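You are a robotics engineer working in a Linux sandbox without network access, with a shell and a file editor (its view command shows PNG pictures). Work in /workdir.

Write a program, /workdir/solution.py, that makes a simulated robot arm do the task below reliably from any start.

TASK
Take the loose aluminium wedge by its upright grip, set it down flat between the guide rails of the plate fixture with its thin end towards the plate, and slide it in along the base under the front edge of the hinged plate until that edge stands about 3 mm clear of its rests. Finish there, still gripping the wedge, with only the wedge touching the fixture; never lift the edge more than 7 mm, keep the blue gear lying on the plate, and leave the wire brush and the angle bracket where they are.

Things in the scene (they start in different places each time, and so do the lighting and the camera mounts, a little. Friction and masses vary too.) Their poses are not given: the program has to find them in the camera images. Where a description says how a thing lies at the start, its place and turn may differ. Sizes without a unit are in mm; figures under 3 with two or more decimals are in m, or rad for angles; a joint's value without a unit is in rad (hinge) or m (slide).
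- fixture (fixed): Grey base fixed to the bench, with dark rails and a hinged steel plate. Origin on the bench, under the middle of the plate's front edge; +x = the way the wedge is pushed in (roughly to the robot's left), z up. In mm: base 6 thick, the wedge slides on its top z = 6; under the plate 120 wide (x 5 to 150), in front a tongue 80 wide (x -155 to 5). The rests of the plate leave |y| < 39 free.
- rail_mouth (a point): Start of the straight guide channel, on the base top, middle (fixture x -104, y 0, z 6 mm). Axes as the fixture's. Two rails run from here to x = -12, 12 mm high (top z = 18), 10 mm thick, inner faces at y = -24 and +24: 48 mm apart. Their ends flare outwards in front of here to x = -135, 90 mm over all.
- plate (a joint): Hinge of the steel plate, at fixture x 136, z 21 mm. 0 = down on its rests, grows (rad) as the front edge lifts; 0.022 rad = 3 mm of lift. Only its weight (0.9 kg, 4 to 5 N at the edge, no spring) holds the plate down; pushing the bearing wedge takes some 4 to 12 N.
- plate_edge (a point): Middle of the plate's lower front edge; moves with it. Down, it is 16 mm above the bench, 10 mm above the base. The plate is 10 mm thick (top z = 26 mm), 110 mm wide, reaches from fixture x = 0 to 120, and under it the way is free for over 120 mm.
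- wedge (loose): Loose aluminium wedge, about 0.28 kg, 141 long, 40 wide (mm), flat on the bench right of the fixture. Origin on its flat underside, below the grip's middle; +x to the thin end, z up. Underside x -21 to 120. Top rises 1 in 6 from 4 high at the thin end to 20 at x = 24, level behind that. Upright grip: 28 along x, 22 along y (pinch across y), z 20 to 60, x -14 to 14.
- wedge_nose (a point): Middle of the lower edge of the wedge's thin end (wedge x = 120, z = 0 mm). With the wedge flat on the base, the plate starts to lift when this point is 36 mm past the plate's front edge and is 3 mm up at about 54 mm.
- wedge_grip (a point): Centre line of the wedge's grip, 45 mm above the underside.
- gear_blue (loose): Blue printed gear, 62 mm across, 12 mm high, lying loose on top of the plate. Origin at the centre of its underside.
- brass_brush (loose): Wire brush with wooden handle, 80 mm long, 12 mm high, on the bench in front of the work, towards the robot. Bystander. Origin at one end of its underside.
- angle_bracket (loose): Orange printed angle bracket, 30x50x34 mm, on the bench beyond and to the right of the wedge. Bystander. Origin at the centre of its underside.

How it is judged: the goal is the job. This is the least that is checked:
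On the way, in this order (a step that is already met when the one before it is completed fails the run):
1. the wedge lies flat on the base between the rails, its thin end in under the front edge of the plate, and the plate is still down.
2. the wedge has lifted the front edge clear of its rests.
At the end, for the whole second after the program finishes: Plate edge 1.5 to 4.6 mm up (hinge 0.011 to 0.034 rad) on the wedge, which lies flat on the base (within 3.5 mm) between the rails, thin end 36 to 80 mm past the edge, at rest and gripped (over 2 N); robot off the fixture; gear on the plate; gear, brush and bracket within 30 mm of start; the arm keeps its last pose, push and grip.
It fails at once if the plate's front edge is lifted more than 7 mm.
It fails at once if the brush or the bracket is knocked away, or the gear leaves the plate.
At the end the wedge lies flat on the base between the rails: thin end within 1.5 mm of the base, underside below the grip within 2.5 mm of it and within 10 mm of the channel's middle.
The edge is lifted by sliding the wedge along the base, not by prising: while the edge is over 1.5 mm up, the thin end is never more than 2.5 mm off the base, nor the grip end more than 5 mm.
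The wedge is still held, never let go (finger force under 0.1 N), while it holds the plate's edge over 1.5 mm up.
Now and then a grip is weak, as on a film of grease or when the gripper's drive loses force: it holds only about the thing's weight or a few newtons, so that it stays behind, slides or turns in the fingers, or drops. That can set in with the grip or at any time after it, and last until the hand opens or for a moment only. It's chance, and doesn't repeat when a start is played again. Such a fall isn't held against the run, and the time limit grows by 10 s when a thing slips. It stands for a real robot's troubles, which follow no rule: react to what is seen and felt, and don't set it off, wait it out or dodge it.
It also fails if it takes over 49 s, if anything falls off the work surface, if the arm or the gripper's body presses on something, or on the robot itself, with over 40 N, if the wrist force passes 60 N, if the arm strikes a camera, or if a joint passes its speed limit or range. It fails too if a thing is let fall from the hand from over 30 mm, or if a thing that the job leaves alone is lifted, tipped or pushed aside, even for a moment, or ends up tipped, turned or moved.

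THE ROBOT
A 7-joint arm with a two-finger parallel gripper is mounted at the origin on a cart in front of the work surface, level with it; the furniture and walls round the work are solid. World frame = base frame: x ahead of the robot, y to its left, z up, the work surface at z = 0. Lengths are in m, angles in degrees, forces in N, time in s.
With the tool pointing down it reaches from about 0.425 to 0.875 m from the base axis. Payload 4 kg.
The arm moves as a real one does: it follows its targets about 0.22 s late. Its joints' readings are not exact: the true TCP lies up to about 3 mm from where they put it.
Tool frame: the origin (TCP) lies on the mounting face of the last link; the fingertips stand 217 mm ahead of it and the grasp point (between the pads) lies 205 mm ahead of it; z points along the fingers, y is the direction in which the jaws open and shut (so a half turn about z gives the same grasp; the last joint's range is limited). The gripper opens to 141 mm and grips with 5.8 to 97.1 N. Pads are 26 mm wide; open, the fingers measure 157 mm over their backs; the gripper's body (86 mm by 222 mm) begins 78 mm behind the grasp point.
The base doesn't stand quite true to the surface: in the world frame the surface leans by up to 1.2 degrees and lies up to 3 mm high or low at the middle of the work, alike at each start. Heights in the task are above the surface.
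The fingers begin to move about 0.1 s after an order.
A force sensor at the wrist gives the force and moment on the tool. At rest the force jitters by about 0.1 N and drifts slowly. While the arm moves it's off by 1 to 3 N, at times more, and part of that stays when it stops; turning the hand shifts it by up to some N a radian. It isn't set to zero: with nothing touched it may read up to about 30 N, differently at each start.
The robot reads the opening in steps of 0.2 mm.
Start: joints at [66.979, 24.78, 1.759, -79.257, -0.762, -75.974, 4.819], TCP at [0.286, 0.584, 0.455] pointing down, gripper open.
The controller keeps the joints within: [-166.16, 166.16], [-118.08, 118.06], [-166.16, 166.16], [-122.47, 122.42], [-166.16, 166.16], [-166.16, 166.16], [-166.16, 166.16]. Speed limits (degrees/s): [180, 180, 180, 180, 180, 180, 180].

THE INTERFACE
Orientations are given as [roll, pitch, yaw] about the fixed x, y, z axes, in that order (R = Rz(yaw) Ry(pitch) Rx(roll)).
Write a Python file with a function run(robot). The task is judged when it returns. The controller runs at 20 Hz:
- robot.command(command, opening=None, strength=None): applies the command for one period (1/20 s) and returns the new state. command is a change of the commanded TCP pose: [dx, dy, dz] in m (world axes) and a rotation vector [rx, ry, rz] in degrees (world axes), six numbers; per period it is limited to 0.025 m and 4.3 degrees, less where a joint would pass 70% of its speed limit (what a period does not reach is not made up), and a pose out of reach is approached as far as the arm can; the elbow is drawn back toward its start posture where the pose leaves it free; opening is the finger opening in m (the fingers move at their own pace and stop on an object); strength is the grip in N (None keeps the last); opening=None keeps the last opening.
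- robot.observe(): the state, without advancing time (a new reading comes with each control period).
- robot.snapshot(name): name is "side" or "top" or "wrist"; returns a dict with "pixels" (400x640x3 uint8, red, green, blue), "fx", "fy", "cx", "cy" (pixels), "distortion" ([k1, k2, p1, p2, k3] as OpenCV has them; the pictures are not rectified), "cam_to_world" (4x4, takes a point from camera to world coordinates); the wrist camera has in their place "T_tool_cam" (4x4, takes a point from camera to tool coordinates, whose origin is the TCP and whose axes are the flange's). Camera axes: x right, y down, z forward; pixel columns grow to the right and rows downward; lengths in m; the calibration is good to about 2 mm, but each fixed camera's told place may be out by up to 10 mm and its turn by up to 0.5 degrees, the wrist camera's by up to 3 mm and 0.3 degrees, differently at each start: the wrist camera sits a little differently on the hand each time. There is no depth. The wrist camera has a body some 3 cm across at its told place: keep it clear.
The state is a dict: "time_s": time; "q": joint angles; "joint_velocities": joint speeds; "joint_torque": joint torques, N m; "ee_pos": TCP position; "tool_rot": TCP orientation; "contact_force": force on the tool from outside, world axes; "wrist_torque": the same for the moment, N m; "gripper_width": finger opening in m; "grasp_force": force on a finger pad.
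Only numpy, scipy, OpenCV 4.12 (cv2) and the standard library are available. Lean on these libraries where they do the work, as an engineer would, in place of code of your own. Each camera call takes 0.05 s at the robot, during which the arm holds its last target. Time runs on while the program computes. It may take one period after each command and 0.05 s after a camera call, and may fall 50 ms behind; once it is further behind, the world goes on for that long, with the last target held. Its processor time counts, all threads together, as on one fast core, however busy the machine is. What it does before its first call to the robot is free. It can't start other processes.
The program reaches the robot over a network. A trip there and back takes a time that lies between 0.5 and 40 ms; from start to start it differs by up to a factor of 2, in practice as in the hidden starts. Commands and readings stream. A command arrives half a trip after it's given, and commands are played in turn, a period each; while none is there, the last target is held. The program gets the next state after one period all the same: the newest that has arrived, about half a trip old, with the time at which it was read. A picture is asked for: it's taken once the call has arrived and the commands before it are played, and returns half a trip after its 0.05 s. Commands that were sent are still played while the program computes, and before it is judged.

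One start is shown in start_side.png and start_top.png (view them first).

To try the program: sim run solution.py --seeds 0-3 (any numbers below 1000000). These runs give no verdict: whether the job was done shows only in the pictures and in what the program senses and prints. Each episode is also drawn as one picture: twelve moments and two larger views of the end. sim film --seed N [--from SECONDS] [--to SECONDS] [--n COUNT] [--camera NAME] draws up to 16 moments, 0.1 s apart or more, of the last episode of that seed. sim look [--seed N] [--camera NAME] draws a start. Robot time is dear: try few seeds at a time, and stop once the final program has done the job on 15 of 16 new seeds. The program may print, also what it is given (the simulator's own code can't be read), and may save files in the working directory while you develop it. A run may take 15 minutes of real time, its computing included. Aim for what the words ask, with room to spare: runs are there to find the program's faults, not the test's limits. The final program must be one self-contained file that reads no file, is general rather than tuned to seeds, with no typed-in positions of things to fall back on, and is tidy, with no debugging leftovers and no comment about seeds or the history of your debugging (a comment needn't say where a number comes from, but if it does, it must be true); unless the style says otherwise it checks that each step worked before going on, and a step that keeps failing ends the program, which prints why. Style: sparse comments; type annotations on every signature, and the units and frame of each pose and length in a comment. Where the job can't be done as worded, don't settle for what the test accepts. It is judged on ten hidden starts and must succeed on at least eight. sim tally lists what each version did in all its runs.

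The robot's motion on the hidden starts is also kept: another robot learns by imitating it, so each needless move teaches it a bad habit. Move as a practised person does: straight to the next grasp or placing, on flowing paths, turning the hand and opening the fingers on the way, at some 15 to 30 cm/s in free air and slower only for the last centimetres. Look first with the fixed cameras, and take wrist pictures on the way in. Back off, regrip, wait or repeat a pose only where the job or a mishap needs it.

View /workdir/start_side.png

View /workdir/start_top.png

```bash
cd /workdir; ls -la; sim --help; sim run --help; sim look --help; nproc; python3 -V
```

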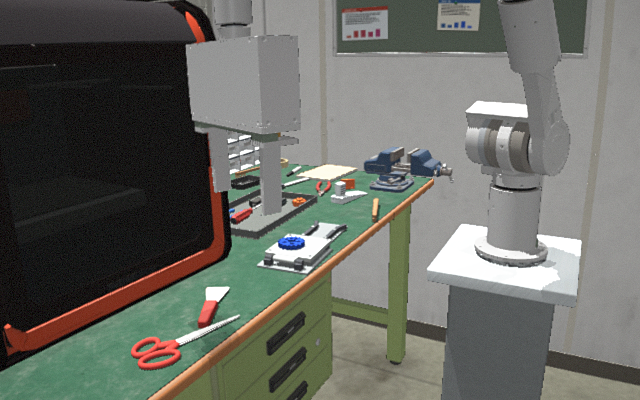

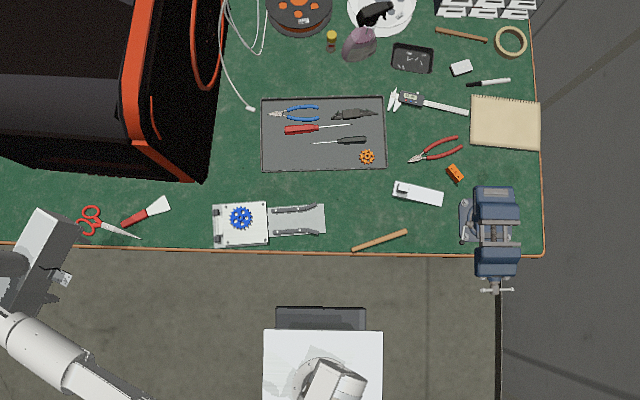

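```text
total 916
drwxr-xr-x  3 agent agent   4096 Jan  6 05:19 .
drwxr-xr-x 23 root  root    4096 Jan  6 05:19 ..
drwxr-xr-x  2 agent agent   4096 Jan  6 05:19 pics
-rw-r--r--  1 agent agent 457028 Jan  1  1970 start_side.png
-rw-r--r--  1 agent agent 463388 Jan  1  1970 start_top.png
usage: sim [-h] {run,look,film,tally} ...

positional arguments:
  {run,look,film,tally}

options:
  -h, --help            show this help message and exit
usage: sim run [-h] [--seeds SEEDS] [--film] program

positional arguments:
  program

options:
  -h, --help     show this help message and exit
  --seeds SEEDS
  --film
usage: sim look [-h] [--seed SEED] [--camera CAMERA]

options:
  -h, --help       show this help message and exit
  --seed SEED
  --camera CAMERA
4
Python 3.13.15
```

```bash
cd /workdir; mkdir -p d; cat > probe.py <<'E'
import numpy as np, pickle, time, os
def run(robot):
    s=robot.observe(); print(s)
    out={'s':s}
    for n in ['top','side','wrist']:
        p=robot.snapshot(n); out[n]=p
        print(n,{k:v for k,v in p.items() if k!='pixels'})
    pickle.dump(out,open('d/p%d.pkl'%len(os.listdir('d')),'wb'))
E
sim run probe.py --seeds 0; ls pics d; for i in 1 2 3 4 5; do sim look --seed $i --camera top; done; sim film --help
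```

```text
seed 0: ran (1.47 s)
  peaks (forces smoothed over 0.04 s; joint_speed as a share of its limit): {'wrist_N': 0.29, 'joint_speed': 0.0}
  printed:
    {'time_s': 0.0, 'q': array([ 66.79015733,  24.78103959,   1.9602984 , -79.26328697,
            -0.57161862, -75.83460009,   4.88387053]), 'joint_velocities': array([ 0.10887765, -0.04856848,  0.0552697 ,  0.04954536,  0.06221199,
            0.10210555,  0.00148597]), 'joint_torque': array([ 7.40897698e-02, -4.45901760e+01, -2.08942047e+00,  1.87420834e+01,
           -1.13803124e+00, -1.02107455e-01,  2.00202605e-02]), 'ee_pos': array([0.28562648, 0.58443461, 0.4549106 ]), 'tool_rot': array([-1.79722497e+02, -1.11930973e-01,  6.38242015e+01]), 'contact_force': array([ 2.60639507,  4.88560336, -8.17548245]), 'wrist_torque': array([ 0.10839782, -0.14824806, -0.05621641]), 'grasp_force': 0.0, 'gripper_width': 0.140598}
    top {'fx': 500.3377721444586, 'fy': 500.3377721444586, 'cx': 318.3617837634408, 'cy': 196.27943315516302, 'distortion': array([-0.15101742,  0.        ,  0.        ,  0.        ,  0.        ]), 'cam_to_world': array([[-1.82925319e-04, -9.87494930e-01,  1.57650658e-01,
             2.86374988e-01],
           [-9.99973706e-01,  1.32350327e-03,  7.12989260e-03,
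             2.06339728e-02],
           [-7.24938395e-03, -1.57645209e-01, -9.87469207e-01,
             1.35987180e+00],
           [ 0.00000000e+00,  0.00000000e+00,  0.00000000e+00,
             1.00000000e+00]])}
    side {'fx': 504.78110873751103, 'fy': 504.78110873751103, 'cx': 323.14866706450647, 'cy': 195.33332183594504, 'distortion': array([-0.10786909,  0.        ,  0.        ,  0.        ,  0.        ]), 'cam_to_world': array([[-0.88695873, -0.10630513,  0.44944791, -0.12704112],
           [-0.46100769,  0.26248308, -0.84768776,  1.13498729],
           [-0.02785891, -0.95906301, -0.28181914,  0.42830319],
           [ 0.        ,  0.        ,  0.        ,  1.        ]])}
    wrist {'fx': 320.4629424784216, 'fy': 320.4629424784216, 'cx': 318.5607642246789, 'cy': 204.72185487534477, 'distortion': array([-0.0628545,  0.       ,  0.       ,  0.       ,  0.       ]), 'T_tool_cam': array([[-2.35317981e-04, -9.77671923e-01, -2.10136991e-01,
             6.58568259e-02],
           [ 9.99999932e-01, -1.70591497e-04, -3.26146521e-04,
             1.79380523e-03],
           [ 2.83016713e-04, -2.10137053e-01,  9.77671897e-01,
             1.90956983e-02],
           [ 0.00000000e+00,  0.00000000e+00,  0.00000000e+00,
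             1.00000000e+00]])}
1 run
d:
p0.pkl

pics:
picture: /workdir/pics/look_1.png
picture: /workdir/pics/look_2.png
picture: /workdir/pics/look_3.png
picture: /workdir/pics/look_4.png
picture: /workdir/pics/look_5.png
usage: sim film [-h] [--seed SEED] [--from START] [--to STOP] [--n N]
                [--camera CAMERA]

options:
  -h, --help       show this help message and exit
  --seed SEED
  --from START
  --to STOP
  --n N
  --camera CAMERA
```

```bash
cd /workdir; python3 -c "
import cv2,numpy as np,pickle
ims=[cv2.imread('start_top.png')]+[cv2.imread(f'pics/look_{i}.png') for i in range(1,6)]
print([i.shape for i in ims])
c=[cv2.resize(i[130:290,180:530],None,fx=2.6,fy=2.6,interpolation=cv2.INTER_CUBIC) for i in ims]
cv2.imwrite('v.png',np.vstack([np.hstack(c[i:i+2]) for i in (0,2,4)]))
d=pickle.load(open('d/p0.pkl','rb'))
cv2.imwrite('v2.png',np.vstack([d[n]['pixels'][...,::-1] for n in ['top','side','wrist']]))
"
```

View /workdir/v.png

View /workdir/v2.png

```text
[(400, 640, 3), (400, 640, 3), (400, 640, 3), (400, 640, 3), (400, 640, 3), (400, 640, 3)]
```

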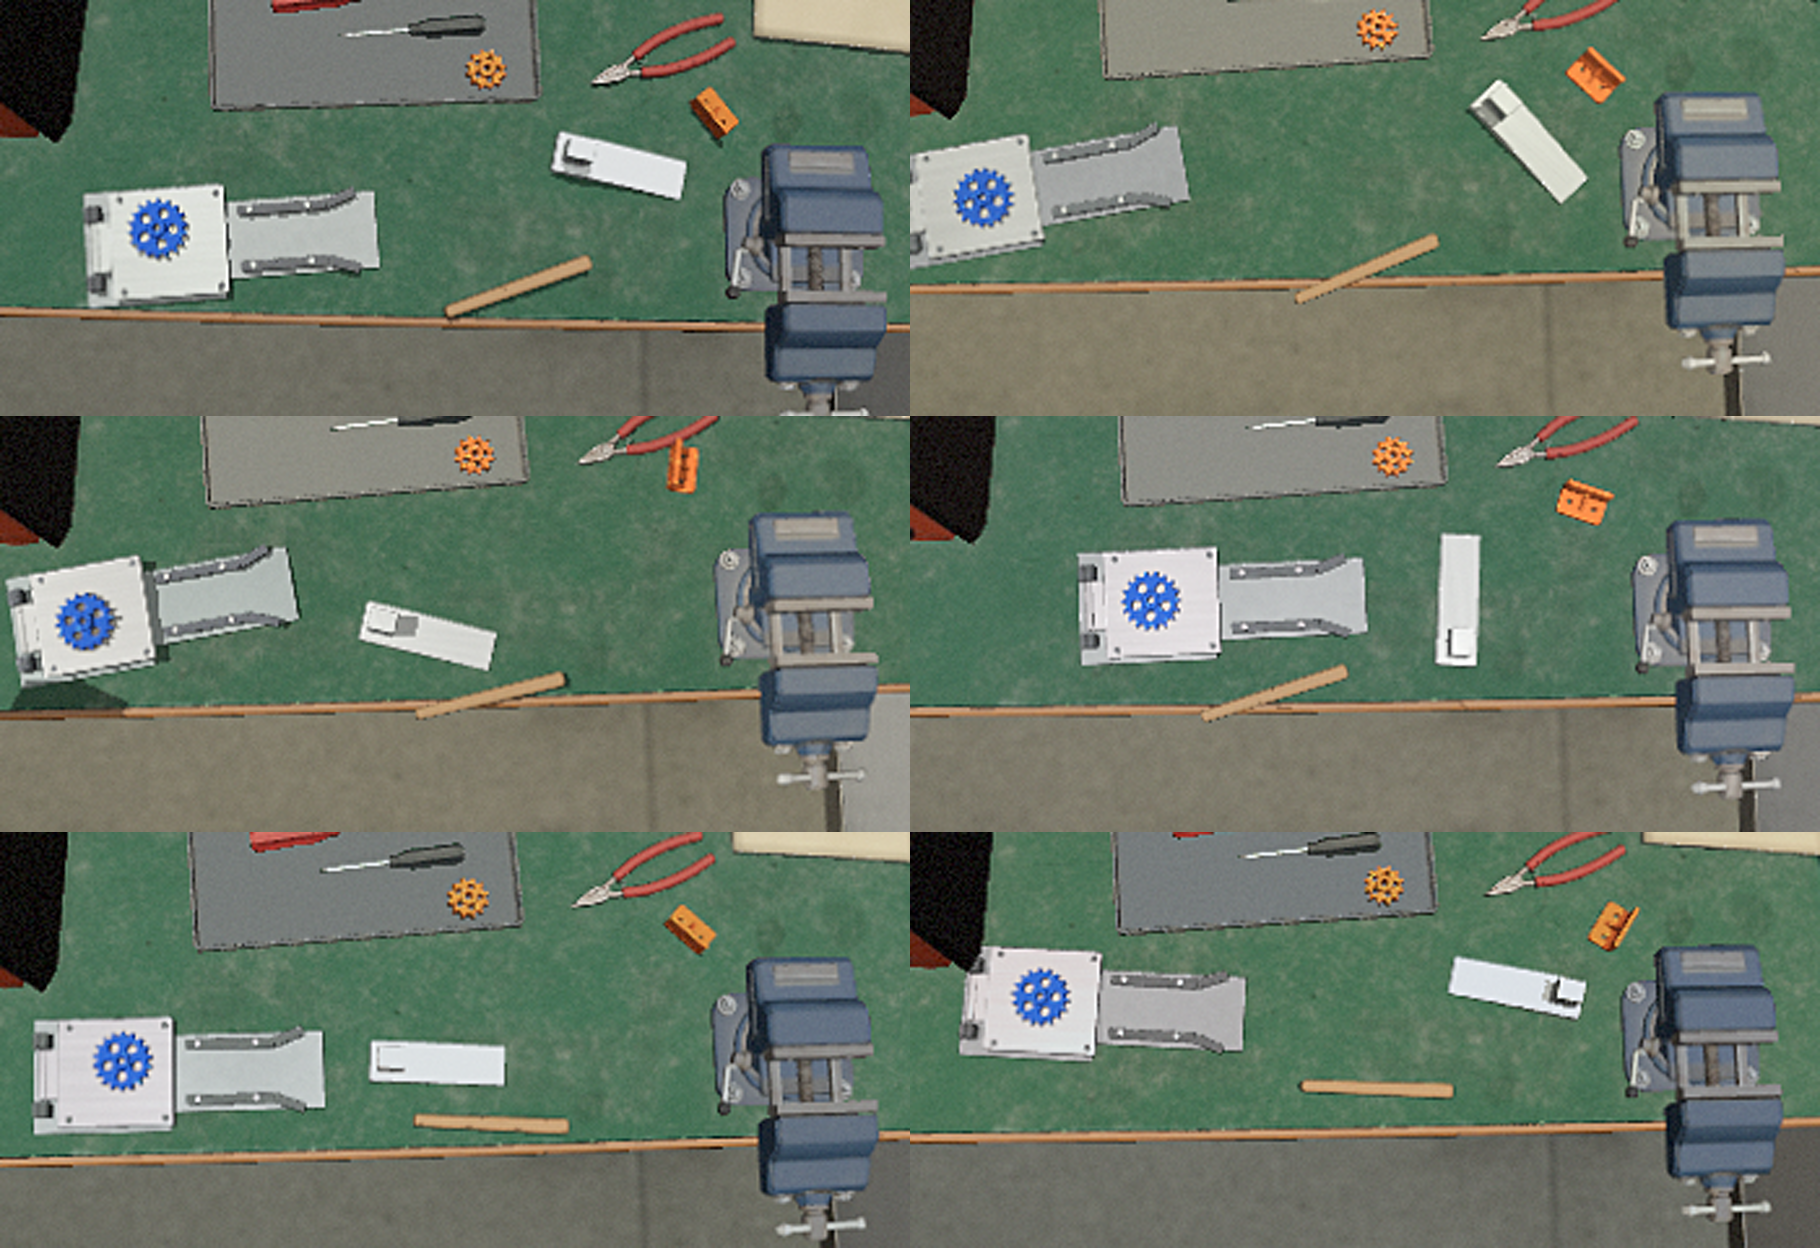

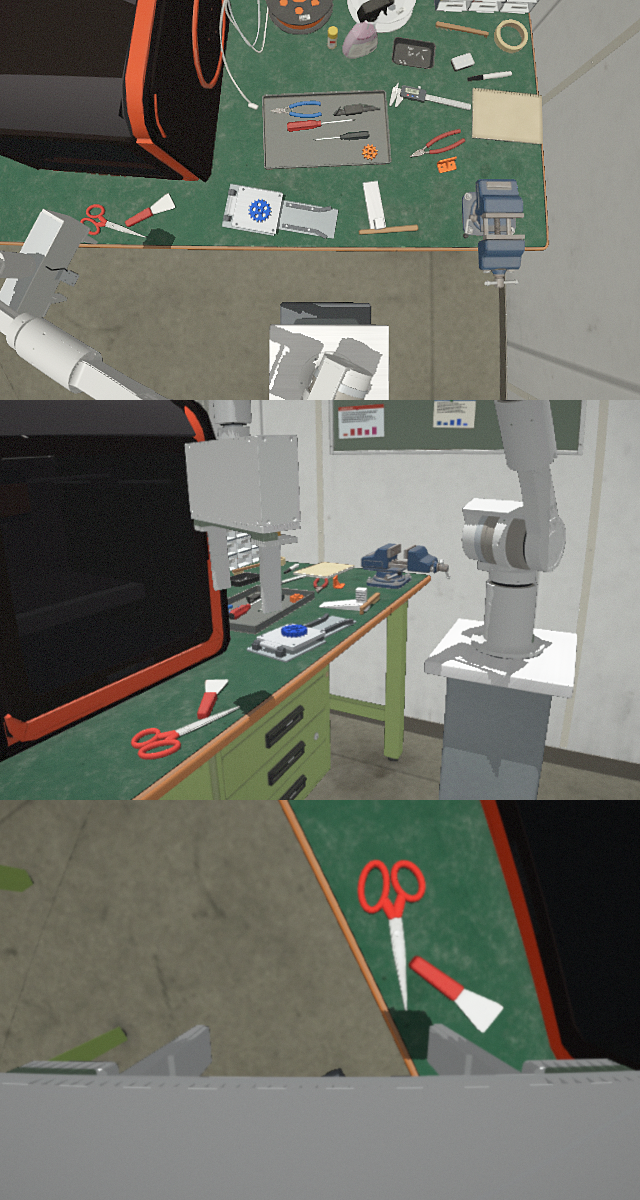

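```bash
cd /workdir; time (for i in $(seq 6 41); do sim look --seed $i --camera top >/dev/null; done); python3 -c "
import cv2,numpy as np,pickle
ims=[cv2.imread(f'pics/look_{i}.png') for i in range(6,42)]
c=[cv2.resize(i[135:275,170:530],None,fx=1.3,fy=1.3,interpolation=cv2.INTER_CUBIC) for i in ims]
for k,i in enumerate(c): cv2.putText(i,str(k+6),(5,20),0,0.7,(0,255,255),2)
cv2.imwrite('v.png',np.vstack([np.hstack(c[i:i+4]) for i in range(0,36,4)]))
"; sim tally
```

View /workdir/v.png

```text
version 1, probe.py: 1 runs, on seeds 0; peak wrist force 0 N, highest fall 0 mm, largest shift of a thing to be left alone 0 mm
The program as it stands hasn't run.

real	1m13.495s
user	0m0.923s
sys	0m0.234s
```

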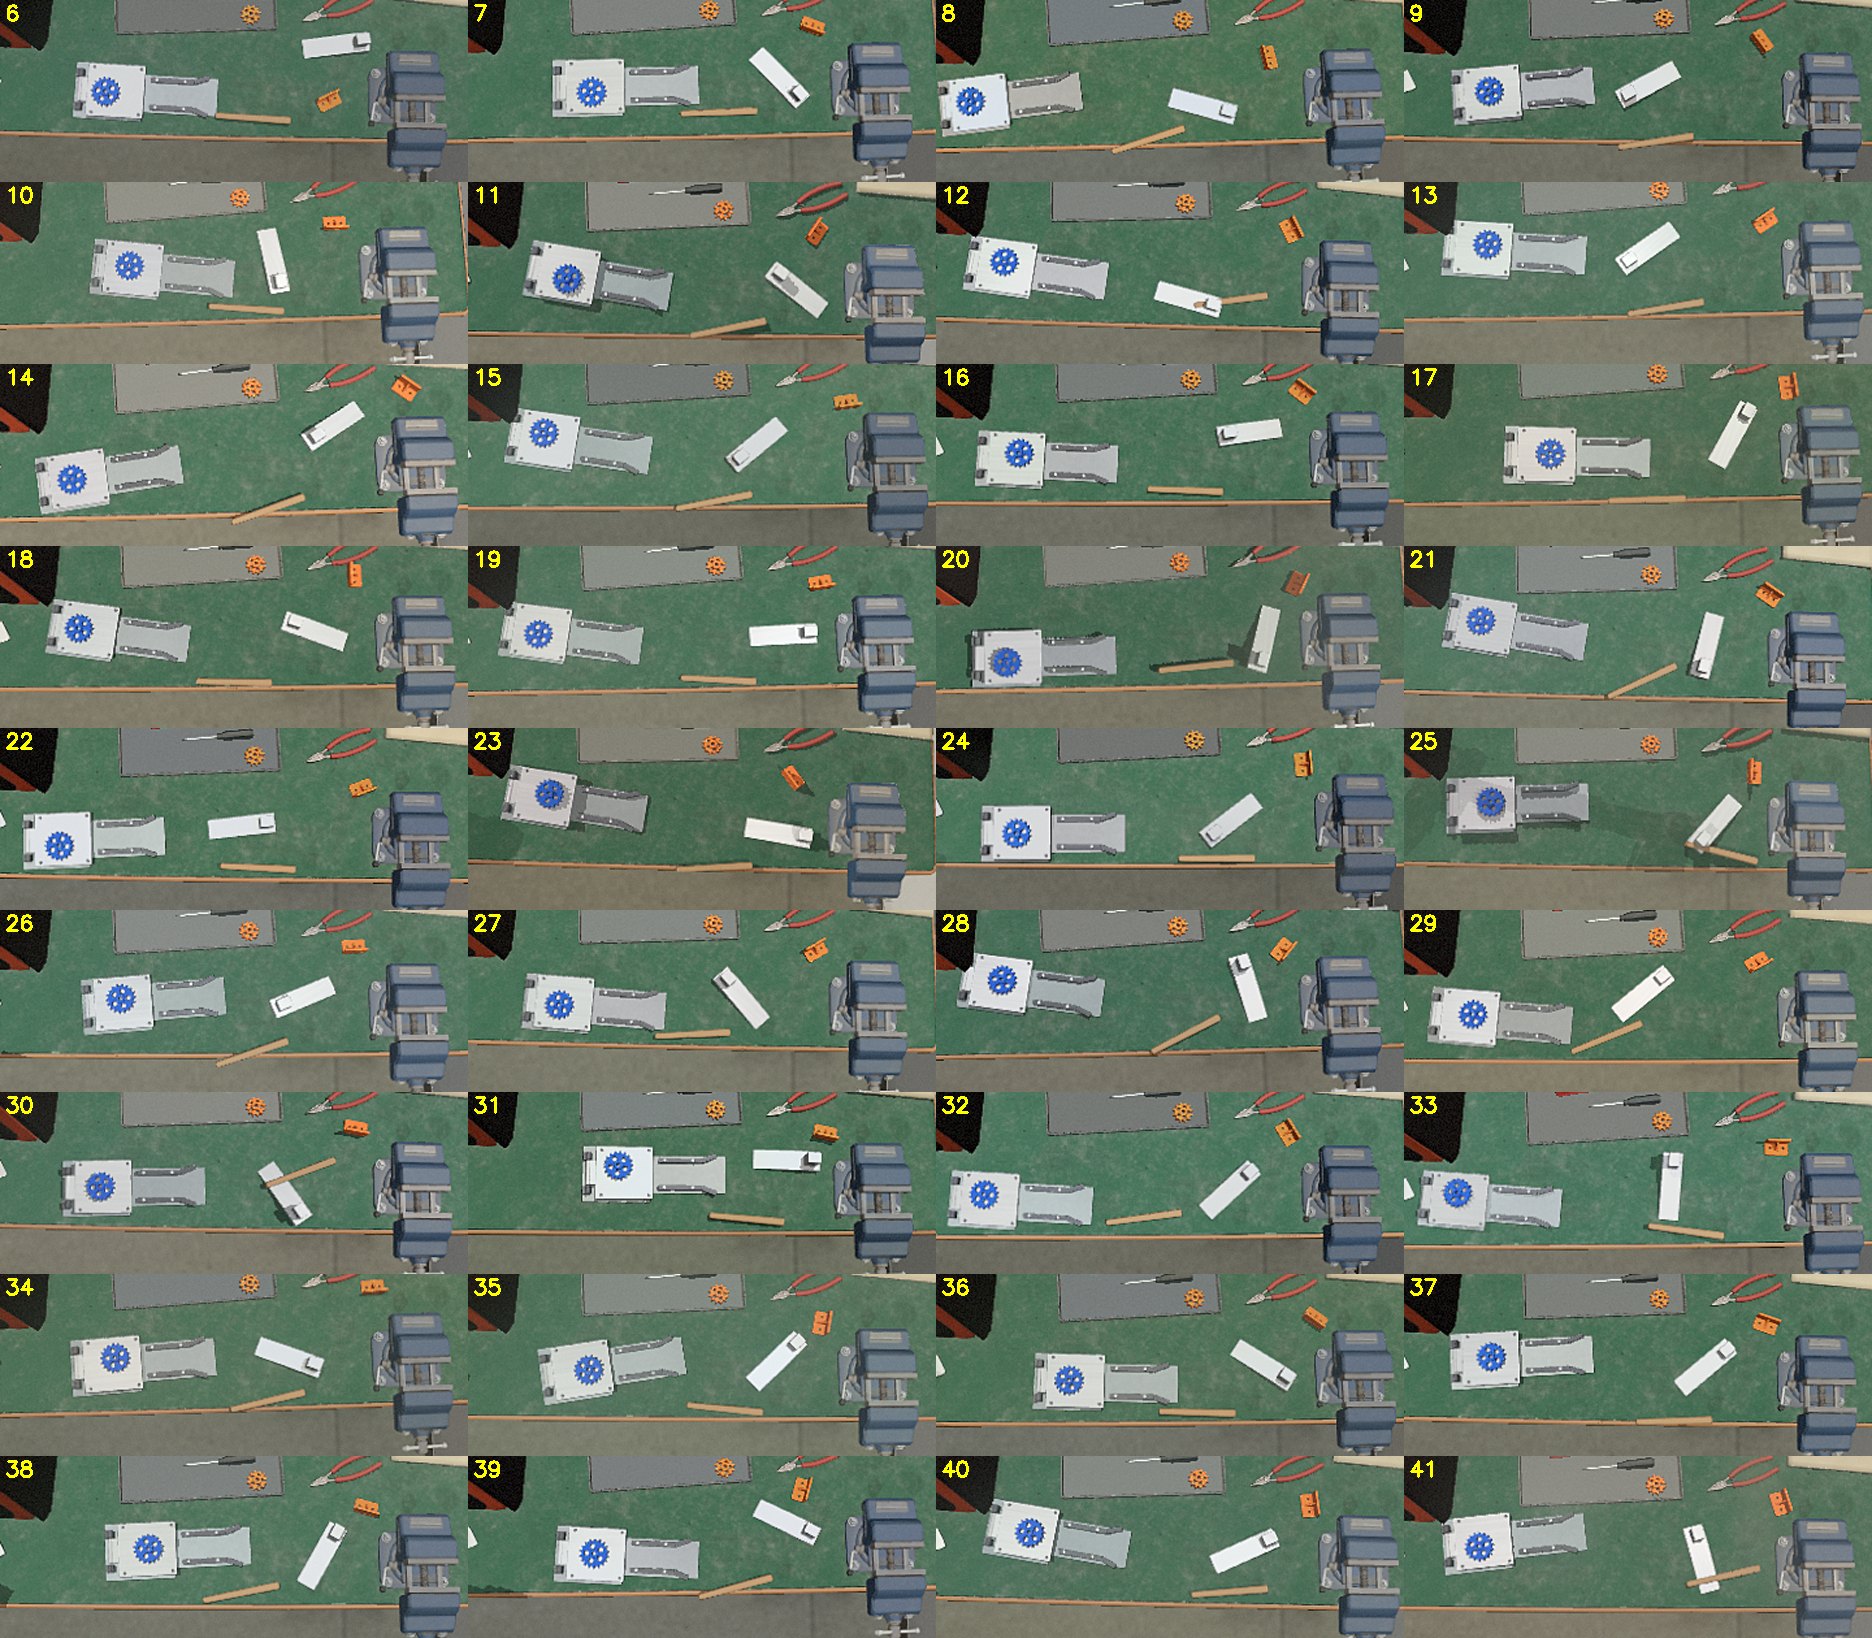

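```bash
cd /workdir; mkdir -p tops; cp pics/look_*.png tops/; for i in 12 25 30 41; do sim look --seed $i --camera side; done; python3 -c "
import cv2,numpy as np,pickle
r=[]
for s in (12,25,30,41):
  a=cv2.imread(f'tops/look_{s}.png')[160:260,340:480]; b=cv2.imread(f'pics/look_{s}.png')[150:250,290:430]
  r.append(cv2.resize(np.vstack([a,b]),None,fx=3.4,fy=3.4,interpolation=cv2.INTER_CUBIC))
cv2.imwrite('v.png',np.hstack(r))
"
```

View /workdir/v.png

```text
picture: /workdir/pics/look_42.png
picture: /workdir/pics/look_43.png
picture: /workdir/pics/look_44.png
picture: /workdir/pics/look_45.png
```

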